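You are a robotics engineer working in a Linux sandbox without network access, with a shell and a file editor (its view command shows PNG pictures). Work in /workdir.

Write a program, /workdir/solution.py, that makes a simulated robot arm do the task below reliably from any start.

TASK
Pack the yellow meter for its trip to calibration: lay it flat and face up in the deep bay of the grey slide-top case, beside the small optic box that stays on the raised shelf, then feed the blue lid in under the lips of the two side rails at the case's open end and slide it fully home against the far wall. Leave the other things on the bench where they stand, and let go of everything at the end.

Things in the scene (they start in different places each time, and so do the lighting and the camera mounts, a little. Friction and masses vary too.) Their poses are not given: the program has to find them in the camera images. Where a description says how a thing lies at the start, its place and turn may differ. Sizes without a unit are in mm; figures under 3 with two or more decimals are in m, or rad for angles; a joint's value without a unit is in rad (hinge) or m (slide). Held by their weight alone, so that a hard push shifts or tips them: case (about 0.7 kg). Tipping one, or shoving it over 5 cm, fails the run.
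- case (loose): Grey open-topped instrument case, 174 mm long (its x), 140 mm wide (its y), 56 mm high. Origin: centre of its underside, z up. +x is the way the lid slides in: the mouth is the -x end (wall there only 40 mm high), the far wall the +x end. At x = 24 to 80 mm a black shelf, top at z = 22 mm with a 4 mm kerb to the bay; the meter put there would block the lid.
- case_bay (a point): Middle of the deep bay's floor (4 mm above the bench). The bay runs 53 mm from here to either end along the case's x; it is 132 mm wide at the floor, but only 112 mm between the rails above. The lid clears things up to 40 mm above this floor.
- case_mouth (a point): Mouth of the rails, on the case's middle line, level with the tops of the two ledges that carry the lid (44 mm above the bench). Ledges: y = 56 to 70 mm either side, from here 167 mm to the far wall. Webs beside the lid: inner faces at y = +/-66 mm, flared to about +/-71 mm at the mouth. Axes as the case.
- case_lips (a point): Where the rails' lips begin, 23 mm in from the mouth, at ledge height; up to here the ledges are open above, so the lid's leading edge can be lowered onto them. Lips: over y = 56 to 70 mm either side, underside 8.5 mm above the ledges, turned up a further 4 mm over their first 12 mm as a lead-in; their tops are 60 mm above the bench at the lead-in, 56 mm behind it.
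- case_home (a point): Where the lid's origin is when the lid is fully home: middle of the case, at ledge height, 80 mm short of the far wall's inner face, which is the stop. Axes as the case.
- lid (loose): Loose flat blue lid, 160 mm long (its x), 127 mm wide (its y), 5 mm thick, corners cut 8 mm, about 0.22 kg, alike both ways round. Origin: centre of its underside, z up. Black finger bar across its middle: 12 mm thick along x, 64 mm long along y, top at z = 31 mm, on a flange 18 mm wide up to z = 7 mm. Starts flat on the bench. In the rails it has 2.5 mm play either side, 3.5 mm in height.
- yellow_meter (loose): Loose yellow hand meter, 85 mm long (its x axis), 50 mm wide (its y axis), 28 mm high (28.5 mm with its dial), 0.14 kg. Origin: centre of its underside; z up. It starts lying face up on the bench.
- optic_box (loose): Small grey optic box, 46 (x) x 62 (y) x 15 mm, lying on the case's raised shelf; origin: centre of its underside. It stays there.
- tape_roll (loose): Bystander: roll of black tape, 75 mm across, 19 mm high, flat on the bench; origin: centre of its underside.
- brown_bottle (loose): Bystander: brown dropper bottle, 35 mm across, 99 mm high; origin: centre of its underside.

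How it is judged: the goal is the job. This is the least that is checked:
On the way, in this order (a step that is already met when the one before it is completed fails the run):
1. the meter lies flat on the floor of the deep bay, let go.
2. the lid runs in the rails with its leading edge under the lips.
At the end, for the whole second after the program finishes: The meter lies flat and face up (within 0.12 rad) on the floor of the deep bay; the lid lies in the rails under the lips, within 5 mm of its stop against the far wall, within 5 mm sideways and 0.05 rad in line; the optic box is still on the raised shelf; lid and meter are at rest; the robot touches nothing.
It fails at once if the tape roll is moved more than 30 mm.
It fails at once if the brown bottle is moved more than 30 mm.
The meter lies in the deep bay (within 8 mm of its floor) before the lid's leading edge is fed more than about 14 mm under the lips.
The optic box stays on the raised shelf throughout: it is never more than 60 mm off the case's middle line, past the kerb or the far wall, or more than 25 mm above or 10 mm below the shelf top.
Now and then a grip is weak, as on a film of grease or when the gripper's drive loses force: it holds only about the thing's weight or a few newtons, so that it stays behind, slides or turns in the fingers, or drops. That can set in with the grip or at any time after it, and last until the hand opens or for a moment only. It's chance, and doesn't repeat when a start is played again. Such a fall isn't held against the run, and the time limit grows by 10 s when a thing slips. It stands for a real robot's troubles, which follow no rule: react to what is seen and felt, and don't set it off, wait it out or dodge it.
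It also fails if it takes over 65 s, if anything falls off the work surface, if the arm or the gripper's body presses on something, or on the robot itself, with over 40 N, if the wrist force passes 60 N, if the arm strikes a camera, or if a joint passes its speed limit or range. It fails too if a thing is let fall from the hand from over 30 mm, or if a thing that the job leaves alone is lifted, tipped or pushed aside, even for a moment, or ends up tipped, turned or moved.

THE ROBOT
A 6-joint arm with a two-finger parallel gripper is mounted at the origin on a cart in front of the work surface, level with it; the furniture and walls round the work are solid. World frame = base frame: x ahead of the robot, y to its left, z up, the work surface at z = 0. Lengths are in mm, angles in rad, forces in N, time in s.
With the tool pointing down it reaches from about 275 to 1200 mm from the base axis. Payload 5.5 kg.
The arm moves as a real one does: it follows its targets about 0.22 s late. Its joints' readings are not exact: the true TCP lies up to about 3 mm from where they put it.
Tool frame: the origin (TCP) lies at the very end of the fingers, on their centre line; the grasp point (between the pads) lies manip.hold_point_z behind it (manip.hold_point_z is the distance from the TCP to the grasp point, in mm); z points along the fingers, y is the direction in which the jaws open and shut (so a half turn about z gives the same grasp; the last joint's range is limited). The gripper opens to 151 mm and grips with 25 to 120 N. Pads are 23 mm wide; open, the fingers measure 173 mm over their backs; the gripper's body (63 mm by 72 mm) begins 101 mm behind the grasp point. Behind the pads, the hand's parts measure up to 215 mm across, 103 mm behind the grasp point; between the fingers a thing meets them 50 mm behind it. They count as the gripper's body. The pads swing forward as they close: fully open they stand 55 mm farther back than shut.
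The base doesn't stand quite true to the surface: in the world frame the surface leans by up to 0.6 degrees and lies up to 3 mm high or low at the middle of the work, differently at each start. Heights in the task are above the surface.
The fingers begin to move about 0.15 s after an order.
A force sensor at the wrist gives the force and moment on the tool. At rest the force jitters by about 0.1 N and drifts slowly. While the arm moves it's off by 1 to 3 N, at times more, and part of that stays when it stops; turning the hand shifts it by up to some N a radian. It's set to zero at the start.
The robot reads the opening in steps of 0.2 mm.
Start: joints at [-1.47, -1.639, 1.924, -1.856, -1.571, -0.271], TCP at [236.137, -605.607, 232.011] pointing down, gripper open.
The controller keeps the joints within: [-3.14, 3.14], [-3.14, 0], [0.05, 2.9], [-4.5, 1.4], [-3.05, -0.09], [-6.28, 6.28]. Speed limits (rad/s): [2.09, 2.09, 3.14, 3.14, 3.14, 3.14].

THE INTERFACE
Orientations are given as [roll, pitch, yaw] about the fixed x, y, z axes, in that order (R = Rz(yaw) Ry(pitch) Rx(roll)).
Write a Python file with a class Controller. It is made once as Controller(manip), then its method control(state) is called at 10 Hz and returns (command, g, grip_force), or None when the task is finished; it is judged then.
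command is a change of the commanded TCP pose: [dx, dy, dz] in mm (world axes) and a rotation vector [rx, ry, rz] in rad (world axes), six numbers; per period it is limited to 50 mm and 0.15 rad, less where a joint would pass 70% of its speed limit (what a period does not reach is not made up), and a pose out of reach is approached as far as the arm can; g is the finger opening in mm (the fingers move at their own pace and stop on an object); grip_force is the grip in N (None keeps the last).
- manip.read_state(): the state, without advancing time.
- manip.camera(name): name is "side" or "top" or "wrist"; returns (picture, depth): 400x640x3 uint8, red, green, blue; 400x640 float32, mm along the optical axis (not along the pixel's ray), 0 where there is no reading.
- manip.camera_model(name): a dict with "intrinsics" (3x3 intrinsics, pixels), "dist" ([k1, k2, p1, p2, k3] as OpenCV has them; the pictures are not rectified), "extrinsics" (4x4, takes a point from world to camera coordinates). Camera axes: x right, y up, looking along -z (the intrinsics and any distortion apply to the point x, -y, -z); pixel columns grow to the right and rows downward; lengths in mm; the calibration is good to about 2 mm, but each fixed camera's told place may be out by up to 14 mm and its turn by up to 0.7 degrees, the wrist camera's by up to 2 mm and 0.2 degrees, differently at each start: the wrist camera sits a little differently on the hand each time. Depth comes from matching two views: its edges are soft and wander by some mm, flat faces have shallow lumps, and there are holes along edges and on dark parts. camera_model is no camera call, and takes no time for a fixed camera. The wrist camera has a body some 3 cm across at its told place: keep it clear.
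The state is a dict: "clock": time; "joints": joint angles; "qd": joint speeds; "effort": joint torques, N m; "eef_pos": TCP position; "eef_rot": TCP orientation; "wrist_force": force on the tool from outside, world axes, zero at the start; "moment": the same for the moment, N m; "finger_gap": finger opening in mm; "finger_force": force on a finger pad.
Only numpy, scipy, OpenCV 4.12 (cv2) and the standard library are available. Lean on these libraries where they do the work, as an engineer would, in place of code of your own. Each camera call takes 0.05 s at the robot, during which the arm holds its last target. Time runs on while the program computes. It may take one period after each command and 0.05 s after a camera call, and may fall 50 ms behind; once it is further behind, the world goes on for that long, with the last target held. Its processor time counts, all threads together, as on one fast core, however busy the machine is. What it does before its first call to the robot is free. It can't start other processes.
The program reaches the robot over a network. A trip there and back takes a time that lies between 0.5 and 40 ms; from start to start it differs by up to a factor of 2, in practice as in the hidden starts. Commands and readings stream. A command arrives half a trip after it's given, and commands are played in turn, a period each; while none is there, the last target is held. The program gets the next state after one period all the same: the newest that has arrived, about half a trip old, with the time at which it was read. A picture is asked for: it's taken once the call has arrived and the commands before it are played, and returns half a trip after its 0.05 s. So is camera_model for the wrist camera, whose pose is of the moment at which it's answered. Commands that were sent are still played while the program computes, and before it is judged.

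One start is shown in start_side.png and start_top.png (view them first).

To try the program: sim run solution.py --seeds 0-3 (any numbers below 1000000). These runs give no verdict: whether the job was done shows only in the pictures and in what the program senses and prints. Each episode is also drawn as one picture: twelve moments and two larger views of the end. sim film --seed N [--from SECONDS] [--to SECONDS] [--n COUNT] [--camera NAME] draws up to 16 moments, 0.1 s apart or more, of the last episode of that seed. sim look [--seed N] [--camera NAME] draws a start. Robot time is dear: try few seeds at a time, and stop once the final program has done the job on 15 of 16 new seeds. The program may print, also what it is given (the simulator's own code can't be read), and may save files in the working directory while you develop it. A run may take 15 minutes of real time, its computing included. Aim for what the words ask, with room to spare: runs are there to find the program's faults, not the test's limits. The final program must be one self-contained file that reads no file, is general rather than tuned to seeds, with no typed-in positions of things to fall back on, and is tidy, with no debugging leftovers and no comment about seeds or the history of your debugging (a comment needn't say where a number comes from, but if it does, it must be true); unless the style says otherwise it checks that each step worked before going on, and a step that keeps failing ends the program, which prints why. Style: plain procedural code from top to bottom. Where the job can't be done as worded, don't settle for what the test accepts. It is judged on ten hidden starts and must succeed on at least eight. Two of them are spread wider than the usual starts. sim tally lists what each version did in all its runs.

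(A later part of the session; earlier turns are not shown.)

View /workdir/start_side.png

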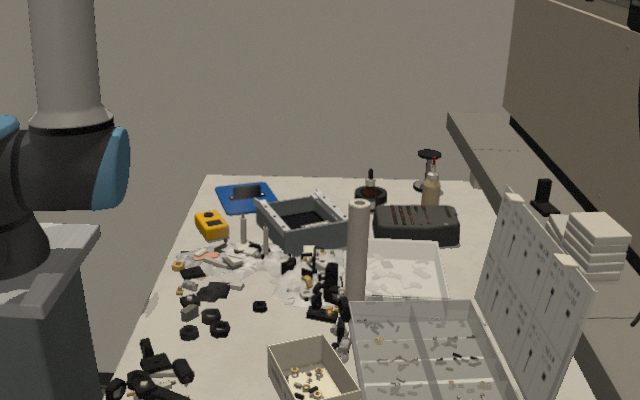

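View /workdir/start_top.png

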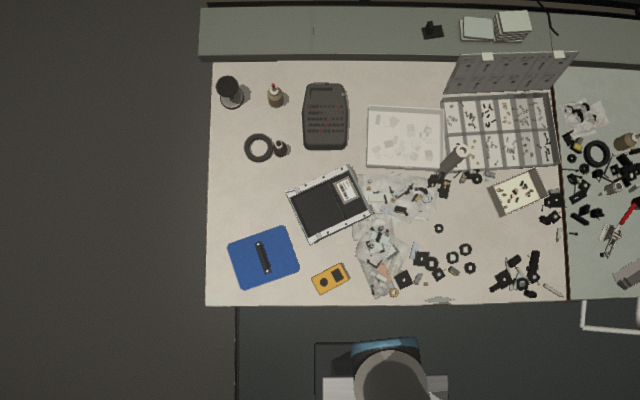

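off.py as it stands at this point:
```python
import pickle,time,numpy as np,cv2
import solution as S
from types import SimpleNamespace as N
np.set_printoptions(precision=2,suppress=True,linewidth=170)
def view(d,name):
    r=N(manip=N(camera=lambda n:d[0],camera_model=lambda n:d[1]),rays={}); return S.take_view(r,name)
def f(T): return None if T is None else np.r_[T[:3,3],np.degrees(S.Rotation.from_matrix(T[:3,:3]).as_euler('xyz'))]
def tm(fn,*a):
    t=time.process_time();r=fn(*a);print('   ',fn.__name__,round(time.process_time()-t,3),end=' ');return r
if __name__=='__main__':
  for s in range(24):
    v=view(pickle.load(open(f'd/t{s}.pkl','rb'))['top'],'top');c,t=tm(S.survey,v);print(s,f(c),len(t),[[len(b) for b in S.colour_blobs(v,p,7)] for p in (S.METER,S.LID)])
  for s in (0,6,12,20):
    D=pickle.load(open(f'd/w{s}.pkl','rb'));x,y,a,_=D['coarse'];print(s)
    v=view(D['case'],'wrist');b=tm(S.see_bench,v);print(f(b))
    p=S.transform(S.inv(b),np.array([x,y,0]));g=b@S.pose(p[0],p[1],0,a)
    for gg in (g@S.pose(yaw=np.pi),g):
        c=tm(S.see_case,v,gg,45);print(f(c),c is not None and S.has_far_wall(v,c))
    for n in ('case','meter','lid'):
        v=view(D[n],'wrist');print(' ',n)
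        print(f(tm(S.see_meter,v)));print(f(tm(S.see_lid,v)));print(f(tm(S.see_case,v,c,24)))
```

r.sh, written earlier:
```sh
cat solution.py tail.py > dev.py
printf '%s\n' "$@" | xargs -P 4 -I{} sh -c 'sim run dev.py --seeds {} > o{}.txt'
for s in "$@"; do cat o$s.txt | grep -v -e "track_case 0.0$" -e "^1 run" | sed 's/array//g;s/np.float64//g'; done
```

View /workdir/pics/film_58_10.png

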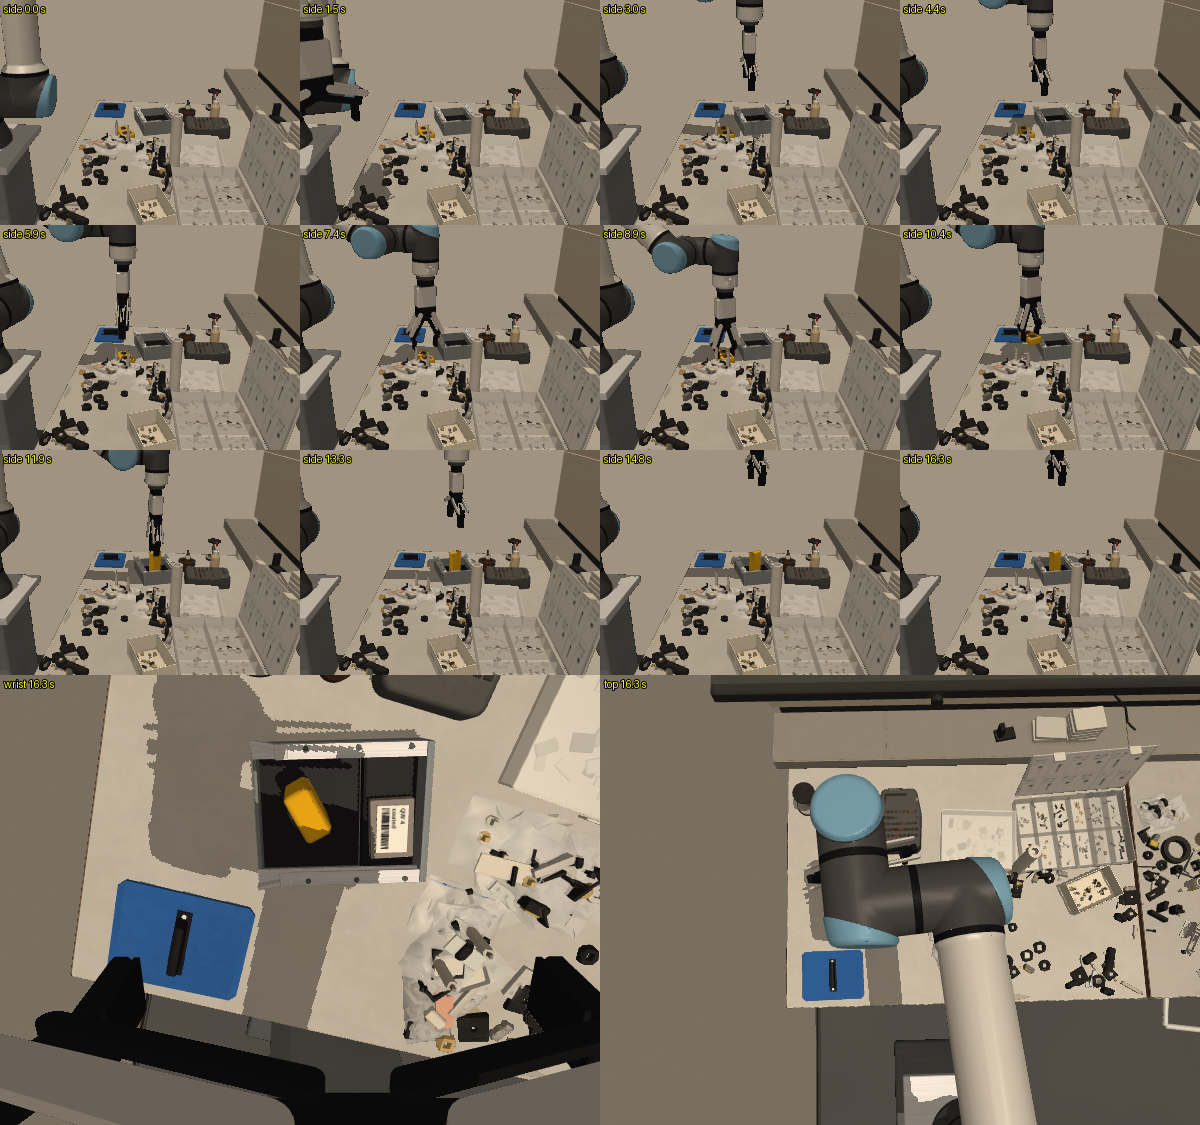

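```bash
cd /workdir; python3 - <<'E'
from off import *
R=[]
for s in range(160):
    hsv=cv2.cvtColor(cv2.imread(f'L/{s}.png'),cv2.COLOR_BGR2HSV)[60:330,150:480]
    b=cv2.erode(cv2.inRange(hsv,*S.LID.hsv),np.ones((3,3)))>0;y=cv2.erode(cv2.inRange(hsv,*S.METER.hsv),np.ones((2,2)))>0
    R.append((s,b.sum(),*np.percentile(hsv[b],5,axis=0),*np.percentile(hsv[y],20,axis=0),*np.percentile(hsv[y],95,axis=0)))
R=np.array(R)
for k in (1,3,4,5,6,7): print(k,R[R[:,k].argsort()[:3]][:,[0,k]].ravel(),R[R[:,k].argsort()[-2:]][:,[0,k]].ravel())
print(R[:,8].max())
E
sh r.sh 84 86 132 151 6 101 80 131 | grep -v -e track_case -e "see ('lid"
```

```bash
cd /workdir; cat solution.py; awk 'length>104' solution.py
```

```text
1 [  25. 2322.  125. 2330.  143. 2361.] [  55. 2698.   84. 2726.]
3 [115. 118.  35. 128.  86. 129.] [ 78. 186. 157. 186.]
4 [ 74.  59. 110.  64.  45.  65.] [  4. 167.  24. 168.]
5 [23. 18. 17. 18. 63. 18.] [150.  25.  24.  26.]
6 [151. 142.  15. 144.  71. 145.] [ 23. 179. 141. 179.]
7 [ 20.   83.   72.   96.  117.  124.6] [100. 217. 105. 220.]
29.0
seed 84: ran (39.5 s, 0.97 s of it while the program computed)
  peaks (forces smoothed over 0.04 s; joint_speed as a share of its limit): {'wrist_N': 12.22, 'joint_speed': 0.48}
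  printed:
      5.5 see ('meter', ([  60.2, -169.2,   -0. ,    0. ,    0.1,  112.5]), None)
      8.7 see ('meter', ([  59.2, -169. ,   12.4,   -0. ,    0.1,  112.5]), ([-0.3,  1.1,  4. , -0.1,  0. ,  0. ]))
      10.8 see ('meter', ([-29.9,  -0.4,  75.9,   0.1,   0.1,  90. ]), ([-0.3,  0.7,  4.1,  0. , -0. ,  0. ]))
      14.8 see ('meter', ([-28.3,   0.4,   4.1,  -0.2,   0.2,  90. ]), None)
    no room for the lid: sliding the case 17 mm and turning it 0.00 rad
      22.8 entry_pitch (35, (-15.0), (5.5))
    done: the meter is in the bay and the lid is home
    log d8c543
seed 84 drawn, picture: /workdir/pics/film_61_84.png
seed 86: ran (40.44 s, 1.05 s of it while the program computed)
  peaks (forces smoothed over 0.04 s; joint_speed as a share of its limit): {'wrist_N': 10.75, 'joint_speed': 0.5}
  printed:
      5.7 see ('meter', ([ 199.5, -223.3,    1.2,    0.1,    0.2,  134.8]), None)
      9.3 see ('meter', ([ 199.8, -223.5,   14.3,    0. ,    0.2,  134.8]), ([-0.3,  0.2,  3.5, -0.1,  0. , -0. ]))
      11.9 see ('meter', ([-29.5,  -0.5,  73.5,   0.1,  -0.2,  89.8]), ([ 0.1, -0.1,  6.1,  0.1,  0.2,  0.2]))
      15.5 see ('meter', ([-28.5,   0.1,   4. ,  -0.1,   0. ,  89.9]), None)
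    no room for the lid: sliding the case 24 mm and turning it 0.00 rad
      23.7 entry_pitch (35, (-19.7), (4.1))
    done: the meter is in the bay and the lid is home
    log 721091
seed 86 drawn, picture: /workdir/pics/film_60_86.png
seed 132: ran (35.53 s, 0.99 s of it while the program computed)
  peaks (forces smoothed over 0.04 s; joint_speed as a share of its limit): {'wrist_N': 15.1, 'joint_speed': 0.5}
  printed:
      4.9 see ('meter', ([-233. ,   10.1,   -1.4,    0.5,    0.2,  148.8]), None)
      8.7 see ('meter', ([-233.9,   12. ,   12. ,    0.3,    0.4,  148.8]), ([ 1.7,  1.2,  3.3, -0.2, -0.2,  0. ]))
      11.0 see ('meter', ([-29.2,  -0.5,  75.9,   0. ,   0. ,  88.8]), ([ 1.3,  1.3,  3.2, -0.2, -0.2,  1.2]))
      14.8 see ('meter', ([-29. ,   0.3,   3.8,   0.1,   0.3,  88.8]), None)
      16.5 entry_pitch (0, (209.8), (209.8))
    done: the meter is in the bay and the lid is home
    log 7b7e44
seed 132 drawn, picture: /workdir/pics/film_59_132.png
seed 151: ran (37.63 s, 1.11 s of it while the program computed)
  peaks (forces smoothed over 0.04 s; joint_speed as a share of its limit): {'wrist_N': 13.23, 'joint_speed': 0.54}
  printed:
      5.2 see ('meter', ([  93.5, -157.6,    0.4,    0.5,    0.2,  140.6]), None)
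      8.9 see ('meter', ([  91.8, -158.4,   12.9,    0. ,    0.3,  140.6]), ([-0.1, -0.1,  3.3, -0.5, -0.1,  0. ]))
      11.1 see ('meter', ([-28.9,  -0. ,  76.1,   0.1,  -0. ,  88.1]), ([-0.1, -0.1,  3.3, -0.4, -0.1,  1.9]))
      14.9 see ('meter', ([-29.4,  -0.6,   3.8,   0.4,   0.3,  88.2]), None)
      16.4 entry_pitch (0, (59.4), (59.4))
    setback: the lid slid in the fingers as it was lifted
      22.3 entry_pitch (0, (59.7), (59.7))
    done: the meter is in the bay and the lid is home
    log 073c9a
seed 151 drawn, picture: /workdir/pics/film_62_151.png
seed 6: ran (33.5 s, 1.02 s of it while the program computed)
  peaks (forces smoothed over 0.04 s; joint_speed as a share of its limit): {'wrist_N': 10.48, 'joint_speed': 0.45}
  printed:
      5.1 see ('meter', ([  61.9, -159.2,    0.2,    1.2,   -0.2, -145.5]), None)
      8.8 see ('meter', ([  60.4, -160.5,   12.9,   -0.3,   -0.2, -145. ]), ([ -0.1,   1.1,   3.6,  -1.4,   0. , 179.5]))
      11.3 see ('meter', ([-30.1,  -1.7, 115.1,  -0. ,  -0. , -89. ]), ([ -0.8,   1.2,   3.5,  -1.5,   0. , 178.5]))
      15.5 see ('meter', ([-29.6,   0.2,   3.8,  -0. ,  -0.4, -89. ]), None)
      17.0 entry_pitch (0, (95.0), (95.0))
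    done: the meter is in the bay and the lid is home
    log 1082bb
seed 6 drawn, picture: /workdir/pics/film_63_6.png
seed 101: ran (39.75 s, 1.09 s of it while the program computed)
  peaks (forces smoothed over 0.04 s; joint_speed as a share of its limit): {'wrist_N': 12.15, 'joint_speed': 0.49}
  printed:
      5.6 see ('meter', ([ 115.3, -214.8,    0.5,   -0.1,   -0.4,  -44.2]), None)
      9.3 see ('meter', ([ 115.1, -213.5,   14. ,    0.1,   -0.2,  -44.2]), ([   1. ,    0.9,    3.2,    0.3,   -0.2, -180. ]))
      11.7 see ('meter', ([-28.5,   0.5,  76.1,  -0. ,  -0.1, -89.2]), ([  1.5,   1.2,   3.2,   0.2,  -0.1, 179.2]))
      15.5 see ('meter', ([-29.1,   0.4,   3.7,  -0.1,  -0.4, -89.2]), None)
    no room for the lid: sliding the case 10 mm and turning it 0.00 rad
      23.3 entry_pitch (35, (-16.4), (6.1))
    done: the meter is in the bay and the lid is home
    log 9afaa4
seed 101 drawn, picture: /workdir/pics/film_64_101.png
seed 80: ran (32.39 s, 0.97 s of it while the program computed)
  peaks (forces smoothed over 0.04 s; joint_speed as a share of its limit): {'wrist_N': 9.6, 'joint_speed': 0.46}
  printed:
      5.0 see ('meter', ([  72.3, -152.5,    0.3,   -0. ,   -0.1,  -96.8]), None)
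      8.1 see ('meter', ([  69.6, -152.6,   12.4,   -0.4,   -0.1,  -96.8]), ([   0.4,   -0.6,    3.9,   -0.3,    0. , -180. ]))
      10.0 see ('meter', ([-29.5,  -0.6,  76.1,   0.3,  -0.1, -89.3]), ([ -0.4,  -0.6,   3.8,  -0.1,   0.1, 179.3]))
      13.9 see ('meter', ([-29. ,   0.2,   4.1,   0.2,  -0.2, -89.2]), None)
      15.3 entry_pitch (0, (99.4), (99.4))
    done: the meter is in the bay and the lid is home
    log 531d95
seed 80 drawn, picture: /workdir/pics/film_65_80.png
seed 131: ran (35.96 s, 1.01 s of it while the program computed)
  peaks (forces smoothed over 0.04 s; joint_speed as a share of its limit): {'wrist_N': 15.76, 'joint_speed': 0.55}
  printed:
      5.1 see ('meter', ([  77.1, -170.2,    0.7,    0.1,    0. ,   -7.7]), None)
      9.3 see ('meter', ([  75.1, -170.5,   13.6,   -0.1,   -0.3,   -7.7]), ([   1.9,   -0.4,    3.8,   -0.2,    0.3, -180. ]))
      11.9 see ('meter', ([-28.9,  -0.6,  76. ,   0.1,   0.1, -90.2]), ([   1.8,    0.1,    3.8,   -0.2,    0.2, -179.7]))
      15.8 see ('meter', ([-29.4,   0.7,   4.1,   0.1,  -0.5, -90.1]), None)
      17.2 entry_pitch (0, (33.9), (33.9))
    done: the meter is in the bay and the lid is home
    log 9fbc0d
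seed 131 drawn, picture: /workdir/pics/film_66_131.png
```

```text
"""Lay the yellow meter in the case's deep bay, then slide the blue lid home.

The top camera says roughly where things are; the wrist camera measures them, on
the bench and in the hand. Poses are 4x4 matrices in the world frame; units are
mm, rad, N and s. Whatever moves the robot is a generator that yields one command
per control period.
"""
from itertools import combinations, permutations
from types import SimpleNamespace

import cv2
import numpy as np
from numpy.linalg import inv, norm
from scipy.optimize import least_squares
from scipy.spatial.transform import Rotation

cv2.setNumThreads(1)

PERIOD = 0.1
TRIES = 4

# The case, in its own frame.
BAY_X, FLOOR_Z = -29.0, 4.0
LIPS_X, LEDGE_Z, RAIL_Z = -64.0, 44.0, 56.0
SCREWS = np.array([x + 1j * y for x in (-35, 15, 65) for y in (-65.5, 65.5)])  # on the rails

# The lid's way in: places of its leading edge (its nose) in the case's frame.
ENTRY_X = -71.0       # over the open part of the ledges
ENGAGED_X = -30.0     # well under the lips, and level
BALANCED_X = 18.0     # far enough in for the lid to lie on the ledges unheld
HOME_X = 80.0
FEED_Z = LEDGE_Z + 1.5
MAX_PITCH = np.radians(35)    # nose down at the entry, if a wall is in the way of the tail
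MAX_CASE_SHIFT = 40.0         # the case may be slid this far if that isn't enough

# The hand.
OPEN, GRIP_FORCE = 151.0, 30.0
LINK, FINGER, KNUCKLE, PAD = 80.0, 11.0, 32.0, 23.0    # swing radius, thicknesses, pad width
DOWN = np.diag([1.0, -1.0, -1.0, 1.0])

METER = SimpleNamespace(
    name="meter", height=28.0, width=50.0, hsv=((14, 125, 35), (36, 255, 255)),
    corners=np.array([[x, y, 14.0] for x in (-42.5, 42.5) for y in (-25, 25)]))
LID = SimpleNamespace(
    name="lid", height=5.0, width=12.0, hsv=((98, 95, 20), (122, 255, 255)),
    corners=np.array([[i * x, j * y, 0.0] for x, y in ((80, 55.5), (72, 63.5))
                      for i in (-1, 1) for j in (-1, 1)]))


class Setback(Exception):
    """A step did not work, but may be tried again."""


class Failure(Exception):
    """The job can't be finished."""


# ---------------------------------------------------------------- geometry

def pose(x=0.0, y=0.0, z=0.0, yaw=0.0):
    c, s = np.cos(yaw), np.sin(yaw)
    return np.array([[c, -s, 0, x], [s, c, 0, y], [0, 0, 1, z], [0, 0, 0, 1.0]])


def turned(rotation_vector):
    frame = np.eye(4)
    frame[:3, :3] = Rotation.from_rotvec(rotation_vector).as_matrix()
    return frame


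def transform(frame, points):
    return points @ frame[:3, :3].T + frame[:3, 3]


def frame_on(origin, normal):
    """A frame at origin with its z axis along normal, turned as little as need be."""
    return pose(*origin) @ turned(Rotation.align_vectors([normal], [[0, 0, 1]])[0].as_rotvec())


def tilt(frame):
    return np.arccos(np.clip(frame[2, 2], -1, 1))


def skew(frame):
    """Turn about z, for a thing that is alike both ways round."""
    return (np.arctan2(frame[1, 0], frame[0, 0]) + np.pi / 2) % np.pi - np.pi / 2


def at_height(frame, z):
    return pose(z=z - frame[2, 3]) @ frame


def grid(half_x, half_y, cell):
    nx, ny = round(half_x / cell), round(half_y / cell)
    return np.meshgrid(np.arange(-nx, nx + 1) * cell, np.arange(-ny, ny + 1) * cell)


def fit_plane(points, tolerance, facing=(0, 0, 1)):
    """Frame on the plane that holds most of the points and faces roughly that way, or None."""
    points = points[::len(points) // 3000 + 1].astype(float)
    trios = points[np.random.default_rng(0).integers(len(points), size=(200, 3))]
    normals = np.cross(trios[:, 1] - trios[:, 0], trios[:, 2] - trios[:, 0])
    normals /= norm(normals, axis=1, keepdims=True) + 1e-9
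    near = abs(points @ normals.T - (trios[:, 0] * normals).sum(1)) < tolerance
    votes = near.sum(0) * (abs(normals @ facing) > 0.68)
    if votes.max() < 40:
        return None
    inliers = near[:, votes.argmax()]
    for _ in range(4):
        centre = points[inliers].mean(0)
        normal = np.linalg.svd(points[inliers] - centre, full_matrices=False)[2][2]
        inliers = abs((points - centre) @ normal) < tolerance
    return frame_on(centre, normal * np.sign(normal @ facing))


# ---------------------------------------------------------------- pictures

def take_view(robot, name):
    """A picture with the world point seen at each pixel (NaN where there is no depth)."""
    rgb, depth = robot.manip.camera(name)
    model = robot.manip.camera_model(name)
    if name not in robot.rays:
        pixels = np.indices(depth.shape, np.float32)[::-1].reshape(2, -1).T.copy()
        flat = cv2.undistortPoints(pixels[:, None], model["intrinsics"], model["dist"])
        x, y = flat.reshape(*depth.shape, 2).transpose(2, 0, 1)
        robot.rays[name] = np.dstack([x, -y, -np.ones_like(x)])
    camera = inv(model["extrinsics"])
    rays = cv2.transform(robot.rays[name], camera[:3, :3])
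    points = rays * np.where(depth > 0, depth, np.nan)[..., None] + camera[:3, 3].astype(np.float32)
    return SimpleNamespace(hsv=cv2.cvtColor(rgb, cv2.COLOR_RGB2HSV), points=points, rays=rays,
                           eye=camera[:3, 3], model=model)


def rectify(view, frame, x, y):
    """Colour seen through the points (x, y) of frame's plane, and how far above the
    plane the surface seen there lies (NaN if unknown)."""
    local = transform(view.model["extrinsics"] @ frame, np.dstack([x, y, np.zeros_like(x)]))
    u, v = -local[..., 0] / local[..., 2], local[..., 1] / local[..., 2]
    k1, k2, _, _, k3 = view.model["dist"]
    r2 = np.minimum(u * u + v * v, 1.0)
    gain = 1 + r2 * (k1 + r2 * (k2 + r2 * k3))
    matrix = view.model["intrinsics"]
    column = (matrix[0, 0] * u * gain + matrix[0, 2]).astype(np.float32)
    row = (matrix[1, 1] * v * gain + matrix[1, 2]).astype(np.float32)
    hsv = cv2.remap(view.hsv, column, row, cv2.INTER_NEAREST)
    hsv[..., 2] = cv2.remap(view.hsv[..., 2], column, row, cv2.INTER_LINEAR)
    points = cv2.remap(view.points, column, row, cv2.INTER_NEAREST, borderValue=(np.nan,) * 3)
    return hsv, (points - frame[:3, 3]) @ frame[:3, 2]


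def best_match(layers, cell, template, radius, yaws):
    """Pose, from the middle of layers, at which template(x, y) correlates best."""
    x, y = grid(radius, radius, cell)
    layers = np.dstack(layers).astype(np.float32)
    best, found = -np.inf, None
    for yaw in yaws:
        c, s = np.cos(yaw), np.sin(yaw)
        pattern = np.dstack(template(c * x + s * y, c * y - s * x)).astype(np.float32)
        scores = cv2.matchTemplate(layers, pattern, cv2.TM_CCORR)
        _, score, _, place = cv2.minMaxLoc(scores)
        if score > best:
            shift = (np.array(place) - (np.array(scores.shape[::-1]) - 1) / 2) * cell
            best, found = score, (*shift, 0.0, yaw)
    return found


def colour_blobs(view, part, bridge):
    """The points of each patch of the part's colour near the bench, largest first."""
    z = view.points[..., 2]
    mask = (cv2.inRange(view.hsv, *part.hsv) > 0) & (z > -30) & (z < 170)
    _, labels = cv2.connectedComponents(cv2.dilate(np.uint8(mask), np.ones((bridge, bridge))))
    points, labels = view.points[mask], labels[mask]
    sizes = np.bincount(labels)
    return [points[labels == k] for k in np.argsort(-sizes)[:3] if sizes[k] >= 10]


# ---------------------------------------------------------------- finding things

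def band_pass(image):
    image = image.astype(np.float32)
    return cv2.GaussianBlur(image, (0, 0), 0.8) - cv2.GaussianBlur(image, (0, 0), 4)


def case_template(x, y):
    """Height and brightness of the case from above."""
    inside = (abs(x) < 87) & (abs(y) < 70)
    rails = inside & (abs(y) > 56)
    height = inside * np.select([rails, x > 80, x < -82, x > 24], [56, 50, 35, 28], 4)
    return band_pass(height / 56), band_pass(np.select([rails, inside], [1.0, 0.15], 0.8))


def survey(view):
    """From the top camera: the case's rough pose, a frame on the wall nearest to it
    (z pointing away from the wall), and the places of other things taller than the case."""
    points = view.points[abs(view.points[..., 2] - 100) < 130]
    points = points[(norm(points[:, :2], axis=1) < 1000) & (points[:, 0] > 275)]
    bench_z = np.percentile(points[:, 2], 25)
    low, high = points[:, :2].min(0), points[:, :2].max(0)
    level = pose(*(low + high) / 2, bench_z + 45)
    hsv, height = rectify(view, level, *grid(*(high - low) / 2 + 40, 4.0))
    height = np.clip(np.nan_to_num(height + 45), 0, 60)
    light = hsv[..., 2] / np.percentile(hsv[..., 2], 90)
    found = best_match([band_pass(height / 56), band_pass(light)], 4.0, case_template, 124,
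                       np.radians(np.arange(0, 360, 7.5)))
    case = at_height(level @ pose(*found), 0.0)

    high_up = view.points[(view.points[..., 2] > 250) & (view.points[..., 0] > 275)]
    away = (case[:3, 3] - high_up) * [1, 1, 0]
    distance = norm(away, axis=1)
    nearest = np.argsort(distance)[:1000]
    facing = np.median(away[nearest] / distance[nearest, None], axis=0)
    wall = fit_plane(high_up[distance < distance[nearest].max() + 100], 6.0, facing)
    if wall is None:
        raise Failure("can't make out the walls round the bench")
    tall = (points[:, 2] > bench_z + 68) & (transform(inv(wall), points)[:, 2] > 30)
    return case, wall, points[tall, :2]


def see_wall(view, wall):
    """The wall's frame, corrected by as much of the wall as this view shows."""
    points = view.points[::3, ::3]
    local = transform(inv(wall), points[points[..., 2] > 10])
    local = local[abs(local[:, 2]) < 35]
    if len(local) < 200 or np.ptp(np.percentile(local[:, 2], [20, 80])) > 6:
        return wall
    local = local[abs(local[:, 2] - np.median(local[:, 2])) < 5]
    spread = np.cov(local.T)
    slopes = np.linalg.solve(spread[:2, :2] + 30 ** 2 * np.eye(2), spread[:2, 2])    # damped fit
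    return wall @ frame_on(local.mean(0), [*-slopes, 1.0])


def see_bench(view):
    points = view.points[abs(view.points[..., 2]) < 15]
    bench = fit_plane(points, 1.0) if len(points) > 1000 else None
    if bench is None or tilt(bench) > 0.04:
        raise Failure("can't make out the bench round the case")
    return bench


def match_screws(spots, reach):
    """Pose that lays most of the screw pattern on the spots (complex), within reach."""
    best, pairs = 2.0, None
    for a, b in combinations(spots, 2):
        for p, q in permutations(SCREWS, 2):
            turn = (b - a) / (q - p)
            shift = a - turn * p
            if abs(abs(turn) - 1) < 0.025 and abs(np.angle(turn)) < 0.3 and abs(shift) < reach:
                gaps = abs((turn * SCREWS + shift)[:, None] - spots)
                hit = gaps.min(1) < 1.5
                score = hit.sum() - 0.9 * abs(shift) / reach
                if score > best and np.ptp(SCREWS[hit].imag) > 0:
                    best, pairs = score, (SCREWS[hit], spots[gaps.argmin(1)[hit]])
    if pairs is None:
        return None
    model, seen = pairs
    yaw = np.angle(np.vdot(model - model.mean(), seen - seen.mean()))
    shift = seen.mean() - np.exp(1j * yaw) * model.mean()
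    return pose(shift.real, shift.imag, 0.0, yaw)


def nearest_screws(spots):
    """Shift that lays the screw pattern on the few spots that lie along its rails."""
    offsets = (spots[:, None] - SCREWS).ravel()
    offsets = offsets[(abs(offsets.real) < 24) & (abs(offsets.imag) < 4)]
    return pose(np.median(offsets.real), np.median(offsets.imag)) if len(offsets) else None


def see_case(view, guess, reach):
    """The case's pose from the dark screw heads on its rails, or None. Keeps guess's tilt.
    If guess is close (reach under half the screws' spacing), any one screw will do."""
    cell = 0.6
    x, y = grid(75 + reach, 75 + reach, cell)
    hsv, height = rectify(view, guess @ pose(z=RAIL_Z), x, y)
    value = hsv[..., 2]
    around = cv2.morphologyEx(value, cv2.MORPH_CLOSE, np.ones((13, 13)))
    dark = (value < 0.6 * around) & ~(abs(height) > 6)
    _, _, stats, centres = cv2.connectedComponentsWithStats(np.uint8(dark))
    sides, area = stats[:, 2:4] * cell, stats[:, 4] * cell ** 2
    centres = centres[(area > 17) & (area < 35) & (sides.min(1) > 4.5) & (sides.max(1) < 8)]
    spots = centres @ [cell, 1j * cell] + x[0, 0] + 1j * y[0, 0]
    found = match_screws(spots, reach)
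    if found is None and reach < 25:
        found = nearest_screws(spots)
    if found is None:
        return None
    x, y = np.meshgrid(np.arange(-45.0, 75), [-65, -63, -61, 61, 63, 65])
    height = rectify(view, guess @ found @ pose(z=RAIL_Z), x, y)[1]
    height = height[abs(height) < 6]
    return guess @ found @ pose(z=np.median(height)) if len(height) > 30 else None


def has_far_wall(view, case):
    """Whether the tall end wall is where this pose of the case puts it."""
    height = rectify(view, case @ pose(83.5, 0, RAIL_Z), *grid(1, 50, 1.0))[1]
    return np.mean(abs(height) < 6) > 0.4


def meter_template(x, y):
    """The yellow of the meter's face, and its dark screen and dial."""
    marks = ((abs(x + 20) < 11) & (abs(y) < 15)) | (np.hypot(x - 18, y) < 10)
    return (abs(x) < 42.5) & (abs(y) < 25) & ~marks, marks


def lid_outline(x, y):
    """Distance outside the lid's outline (negative inside)."""
    dx, dy = abs(x) - 80, abs(y) - 63.5
    return np.maximum(np.maximum(dx, dy), (dx + dy + 8) / np.sqrt(2))


def face_layers(view, part, face, x, y):
    """Where face's plane shows the part's colour, something dark, or nothing at all.
    Places hidden by things above the plane are in none of the three."""
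    hsv, height = rectify(view, face, x, y)
    coloured = cv2.inRange(hsv, *part.hsv) > 0
    level = abs(height) < 3.5
    dark = ~coloured & (hsv[..., 2] < 95) & level
    empty = (height < -3.5) | (~coloured & ~dark & (height < 1))
    return 1.0 * (coloured & level), 1.0 * dark, 1.0 * empty


def top_face(view, part):
    """A frame on the upper face of the part, near its middle, or None."""
    blobs = colour_blobs(view, part, 25)
    return fit_plane(blobs[0], 1.2) if blobs and len(blobs[0]) > 200 else None


def see_meter(view):
    """The meter's pose, or None. Works with much of its face hidden."""
    face = top_face(view, METER)
    if face is None:
        return None
    for cell, reach, yaws in ((2.5, 100, np.arange(0, 360, 7.5)), (1.0, 57, np.arange(-6, 7))):
        yellow, dark, empty = face_layers(view, METER, face, *grid(reach, reach, cell))
        layers = [cv2.GaussianBlur(layer, (0, 0), 2 / cell)
                  for layer in (yellow - empty, dark - yellow - empty)]
        face = face @ pose(*best_match(layers, cell, meter_template, 51, np.radians(yaws)))
    x, y = grid(43, 25, 1.0)
    yellow, _, empty = face_layers(view, METER, face, x, y)
    body, marks = meter_template(x, y)
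    if yellow[body].mean() < 0.12 or empty[body].mean() > 0.3 or yellow[marks].mean() > 0.4:
        return None
    return face @ pose(z=-METER.height)


def see_lid(view):
    """The lid's pose, or None: a template match, refined on the edges in plain sight."""
    face = top_face(view, LID)
< truncated lines 348-626 >
...e way."""
    now = robot.target @ robot.hold
    way = np.linspace(now[:2, 3], goal[:2, 3], 8)
    reach = norm(robot.part.corners[0]) + 35
    tall = (norm(robot.tall[:, None] - way, axis=2) < reach).sum() > 3
    floor = robot.case[2, 3] + (115 if tall else 76)
    rise, over = (max(floor - transform(frame, robot.part.corners * [1, 1, 0])[:, 2].min(), 0)
                  for frame in (now, goal))
    yield from move(robot, pose(z=rise) @ robot.target, 250, limit=25)
    yield from move(robot, tool_for(pose(z=over) @ goal, robot.hold, heading), 330)


def set_down(robot, goal):
    """Lower the held part to goal, feel for the touch, and let go."""
    down = tool_for(goal, robot.hold, robot.target)
    yield from move(robot, at_height(down, robot.target[2, 3]), 150)
    yield from move(robot, pose(z=2.0) @ down, 130, limit=10)
    yield from settle(robot, limit=10)
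    yield from creep(robot, np.array([0, 0, -1.0]), 4.0, 1.0)
    yield from let_go(robot, 13)


def recover(robot, setback):
    """After a setback: put whatever is held back where it was taken from, and let go."""
    print("setback:", setback)
    for _ in range(2):
        try:
            if robot.part and robot.picked:
                place, tool = robot.picked
                if norm(robot.target[:2, 3] - tool[:2, 3]) > 5:
                    yield from carry(robot, place, tool)
                    yield from check_hold(robot)
                yield from set_down(robot, place)
            else:
                yield from let_go(robot, 14)
            return
        except Setback as another:
            print("setback:", another)
    if robot.part:
        raise Failure(f"can't put the {robot.part.name} back")
    yield from let_go(robot, 14)


# ---------------------------------------------------------------- the meter

def meter_in_bay(robot, meter):
    local = inv(robot.case) @ meter
    x, y, z = local[:3, 3]
    return abs(x - BAY_X) < 32 and abs(y) < 45 and abs(z - FLOOR_Z) < 3 and tilt(local) < 0.08


def meter_grasp(robot, meter):
    """Tool pose and opening for gripping the meter across its width, clear of the case."""
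    tips = 7.0 - LINK + np.sqrt(LINK ** 2 - (METER.width / 2) ** 2)
    choices = []
    for opening in (72.0, 62.0):
        for along in (0.0, -10.0, 10.0, -20.0, 20.0):
            backs = [[along + u, side * (opening / 2 + FINGER), 10.0]
                     for u in (-PAD / 2, 0, PAD / 2) for side in (-1, 1)]
            x, y, _ = transform(inv(robot.case) @ meter, np.array(backs)).T
            outside = np.maximum(abs(x) - 87, abs(y) - 75)
            inside = np.minimum(53 - abs(x - BAY_X), 56 - abs(y))
            choices.append((min(np.maximum(outside, inside).min(), 7.0), along, opening))
    _, along, opening = max(choices, key=lambda choice: choice[0])
    return meter @ pose(along, 0, tips) @ DOWN, opening


def lay_in_bay(robot):
    """Carry the held meter over the bay and set it down, looking again if it bumps."""
    in_bay = pose(BAY_X, 0, FLOOR_Z, np.pi / 2)
    for _ in range(2):
        yield from carry(robot, robot.case @ in_bay, robot.heading)
        yield from check_hold(robot)
        try:
            return (yield from set_down(robot, robot.case @ in_bay))
        except Setback as setback:
            if robot.part is None:
                raise
            print("setback:", setback)
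    raise Setback("the meter won't go into the bay as it is held")


def pack_meter(robot, places):
    meter = yield from find_part(robot, METER, places)
    for _ in range(TRIES):
        try:
            yield from pick_up(robot, METER, meter, *meter_grasp(robot, meter))
            yield from lay_in_bay(robot)
        except Setback as setback:
            yield from recover(robot, setback)
        meter = yield from find_part(robot, METER, [robot.target[:3, 3]])
        if meter_in_bay(robot, meter):
            return
    raise Failure(f"the meter isn't flat in the bay after {TRIES} tries")


# ---------------------------------------------------------------- room for the lid

LID_GRASP = pose(z=12.0, yaw=np.pi / 2) @ DOWN    # finger tips just above the bar's flange


def lid_on_way(case, nose, pitch):
    """The lid's pose with its nose at that place, having entered with that pitch."""
    left = np.clip((ENGAGED_X - 3 - nose) / (ENGAGED_X - 3 - ENTRY_X), 0, 1)
    return case @ pose(nose, 0, FEED_Z) @ turned([0, pitch * left, 0]) @ pose(-80)


def entry_room(robot, case, pitch):
    """Least room between the wall and the lid or the hand on the lid's way in."""
    hold = inv(LID_GRASP)
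    return min(wall_room(robot, tool_for(lid_on_way(case, nose, pitch), hold, robot.heading),
                         LID.width, transform(hold, LID.corners))
               for nose in np.linspace(ENTRY_X, ENGAGED_X, 6))


def entry_pitch(robot):
    """The least pitch at which the lid's tail clears the wall well, or else the most."""
    pitches = np.linspace(0, MAX_PITCH, 8)
    return next((pitch for pitch in pitches if entry_room(robot, robot.case, pitch) > 8), MAX_PITCH)


def distance_from_case(case, points):
    local = transform(inv(case), points)
    return norm(np.maximum(abs(local[..., :2]) - [87, 73], 0), axis=-1)


def things_round_case(robot, view):
    """Points of what stands near the case, without the stray points along depth edges."""
    points = cv2.medianBlur(np.nan_to_num(view.points), 3)
    height = transform(inv(robot.case), points)[..., 2]
    distance = distance_from_case(robot.case, points)
    mask = (height > 12) & (height < 150) & (distance > 4) & (distance < 90)
    mask &= transform(inv(robot.wall), points)[..., 2] > 15
    return points[cv2.morphologyEx(np.uint8(mask), cv2.MORPH_OPEN, np.ones((6, 6))) > 0][::3]


def plan_slide(robot, things):
    """The nearest pose of the case with room for the lid, and a place along the far wall
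    to pull it there by, such that case and fingers keep clear of the things."""
    corners = np.array([[x, y, 0.0] for x in (-87, 87) for y in (-70, 70)])
    plans = []
    for yaw in np.radians(np.arange(-24, 25, 3)):
        case = robot.case @ pose(yaw=yaw)
        lack = max(7 - entry_room(robot, case, MAX_PITCH), 0)
        away = transform(inv(case), robot.wall[:3, 2] + case[:3, 3])
        for slant in np.radians(np.arange(-45, 46, 15)):
            x, y, _ = transform(pose(yaw=slant), away) * lack / np.cos(slant)
            goal = case @ pose(x, y)
            if norm(goal[:2, 3] - robot.case_start) < MAX_CASE_SHIFT:
                travel = norm(transform(inv(robot.case) @ goal, corners) - corners, axis=1).max()
                plans.append((travel, goal))
    keep = np.minimum(distance_from_case(robot.case, things), 10) - 1
    for _, goal in sorted(plans, key=lambda plan: plan[0]):
        way = robot.case, (robot.case + goal) / 2, goal
        if all((distance_from_case(case, things) > keep).all() for case in way):
            local = np.vstack([transform(inv(case), things)[:, :2] for case in way])
            for along in (0, -20, 20, -38, 38):
                if not (abs(local - [100, along]) < [22, PAD / 2 + 12]).all(1).any():
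                    return goal, along
    raise Failure("the case stands too near the wall for the lid to go in, and can't be slid clear")


def make_room(robot):
    """If the wall leaves no room to feed the lid in, slide the case a little by its far wall."""
    for _ in range(TRIES):
        if entry_room(robot, robot.case, MAX_PITCH) > 4:
            return
        view = yield from look_from_above(robot, robot.case[:3, 3] + 90 * robot.heading[:3, 0], 280)
        goal, along = plan_slide(robot, things_round_case(robot, view))
        print(f"no room for the lid: sliding the case {norm(goal[:2, 3] - robot.case[:2, 3]):.0f} mm"
              f" and turning it {skew(inv(robot.case) @ goal):.2f} rad")
        try:
            tool = clear_grasp(robot, robot.case @ pose(83.5, along, 44, np.pi / 2) @ DOWN, 20.0)
            yield from grip(robot, tool, 20.0, 7.0)
            yield from move(robot, pose(z=0.6) @ goal @ inv(robot.case) @ tool, 50, limit=35)
            yield from settle(robot, 2.0, limit=35)
            yield from let_go(robot, 14)
        except Setback as setback:
            yield from recover(robot, setback)
        robot.case = yield from find_case(robot, goal)
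    raise Failure("can't slide the case clear of the wall")


# ---------------------------------------------------------------- the lid

def lid_nose(robot, lid):
    """The place of the lid's nose along the case, and whether it is under the lips."""
    local = inv(robot.case) @ lid
    x, y, z = max(transform(local, np.array([[80.0, 0, 0], [-80.0, 0, 0]])), key=lambda end: end[0])
    return x, x > LIPS_X and abs(y) < 7 and abs(z - LEDGE_Z - 2) < 6 and abs(skew(local)) < 0.15


def feed(robot, start, end, pitch):
    """Move the held lid's nose from start to end, giving way sideways and in height.
    On the way in, it stops short if the lid drags."""
    def tool_at(nose):
        return tool_for(lid_on_way(robot.case, nose, pitch), robot.hold, robot.target)

    axes = robot.case[:3, :3]
    give = np.zeros(3)
    yield from move(robot, tool_at(start), 40, limit=30)
    for share in ease(abs(end - start), 3 * pitch * (min(start, end) < ENGAGED_X - 5), 55):
        push = force(robot) @ axes
        if end > start and push[0] < -2.5:
            yield from command(robot, tool_pose(robot))
            return
        excess = push - np.clip(push, -2.0, 2.0)
        give[1:] += np.clip(0.06 * excess[1:], -0.4, 0.4)
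        yield from command(robot, pose(*axes @ give) @ tool_at(start + share * (end - start)))
        yield from guard(robot, 20.0)


def lower_to_mouth(robot, pitch):
    """Carry the held lid to the case and bring its nose down to the ledges."""
    yield from carry(robot, lid_on_way(robot.case, ENTRY_X, pitch), robot.heading)
    yield from check_hold(robot)
    robot.free_force = robot.state["wrist_force"]
    entry = tool_for(lid_on_way(robot.case, ENTRY_X, pitch), robot.hold, robot.heading)
    yield from move(robot, pose(z=20) @ entry, 200)
    yield from move(robot, entry, 50, limit=10)
    yield from settle(robot, limit=10)


def feed_in(robot, nose, pitch):
    """Feed the held lid in until the ledges can carry it, looking at lid and case at each stop."""
    picked = robot.picked
    for _ in range(5):
        hold = robot.hold
        robot.picked = None    # from here on the lid is let go where it is, not taken back
        yield from feed(robot, nose, ENGAGED_X if nose < ENGAGED_X - 5 else BALANCED_X, pitch)
        moved = yield from check_hold(robot)
        nose, engaged = lid_nose(robot, tool_pose(robot) @ robot.hold)
        if engaged and nose > BALANCED_X - 5:
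            return nose
        slip = inv(hold) @ robot.hold
        if engaged and norm(slip[:3, 3]) + 50 * tilt(slip) > 4:
            raise Setback("the lid has sagged in the fingers")
        if moved > 4 or not engaged and nose > LIPS_X:
            yield from feed(robot, nose, ENTRY_X, pitch)
            robot.picked = picked
            raise Setback("the lid catches on the case")
        along = robot.case[:3, 0]    # nothing has shifted, so any drag felt is the sensor's
        robot.free_force = robot.free_force + along * (force(robot) @ along)
    raise Setback("the lid keeps dragging in the rails")


def push_home(robot, nose):
    """With the fingers loose round the bar, push the lid along the ledges to the far wall."""
    along = robot.case[:3, 0]
    yield from let_go(robot, 6)
    robot.free_force = robot.state["wrist_force"]
    yield from move(robot, pose(*along * (HOME_X - nose)) @ robot.target, 80, limit=7)
    yield from settle(robot, 1.5, limit=12)
    yield from creep(robot, along, 6.0, 2.0)
    yield from move(robot, pose(*along * -2) @ robot.target, 40, limit=35)
    yield from let_go(robot, 16)


def close_lid(robot, places):
    lid = yield from find_part(robot, LID, places)
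    nose, engaged = lid_nose(robot, lid)
    for _ in range(TRIES):
        pitch = entry_pitch(robot)
        try:
            if engaged:
                yield from grip(robot, clear_grasp(robot, lid @ LID_GRASP, 32.0), 32.0, LID.width)
                robot.part, robot.hold, robot.picked = LID, inv(LID_GRASP), None
                yield from check_hold(robot)
            else:
                yield from pick_up(robot, LID, lid, lid @ LID_GRASP, 32.0)
                yield from lower_to_mouth(robot, pitch)
                nose = ENTRY_X
            if nose < BALANCED_X:
                nose = yield from feed_in(robot, nose, pitch)
            yield from push_home(robot, nose)
        except Setback as setback:
            yield from recover(robot, setback)
        lid = yield from find_part(robot, LID, [robot.target[:3, 3]])
        nose, engaged = lid_nose(robot, lid)
        if engaged and nose > HOME_X - 2:
            return
    raise Failure(f"the lid isn't home after {TRIES} tries")


# ---------------------------------------------------------------- the job

def job(robot):
    robot.target = tool_pose(robot)
    robot.lens = inv(robot.manip.camera_model("wrist")["extrinsics"] @ robot.target)[:3, 3]
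    try:
        view = take_view(robot, "top")
        rough_case, robot.wall, robot.tall = survey(view)
        meter_places, lid_places = ([np.median(blob, axis=0) for blob in colour_blobs(view, part, 7)]
                                    for part in (METER, LID))
        robot.case = yield from find_case(robot, rough_case)
        robot.case_start = robot.case[:2, 3]
        yield from pack_meter(robot, meter_places)
        yield from make_room(robot)
        yield from close_lid(robot, lid_places)
        print("done: the meter is in the bay and the lid is home")
    except (Failure, Setback) as reason:
        print("giving up:", reason)


class Controller:
    def __init__(self, manip):
        self.robot = SimpleNamespace(
            manip=manip, state=None, rays={},
            lens=None,                    # the wrist camera's place in the tool frame
            heading=None,                 # the tool's usual orientation
            target=None, opening=OPEN,    # what was last commanded
            free_force=np.zeros(3),       # wrist force when last at rest and free
            part=None, hold=None,         # what the hand holds, and its pose in the tool frame
            picked=None,                  # its pose and the tool's when it was picked up
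            case=None, wall=None,         # their poses
            case_start=None,              # where the case stood at first
            tall=None)                    # places of things taller than the case
        self.commands = job(self.robot)

    def control(self, state):
        self.robot.state = state
        return next(self.commands, None)
        target = pose(*start[:3, 3] + share * shift) @ turned(share * turn) @ pose(*-start[:3, 3]) @ start
```

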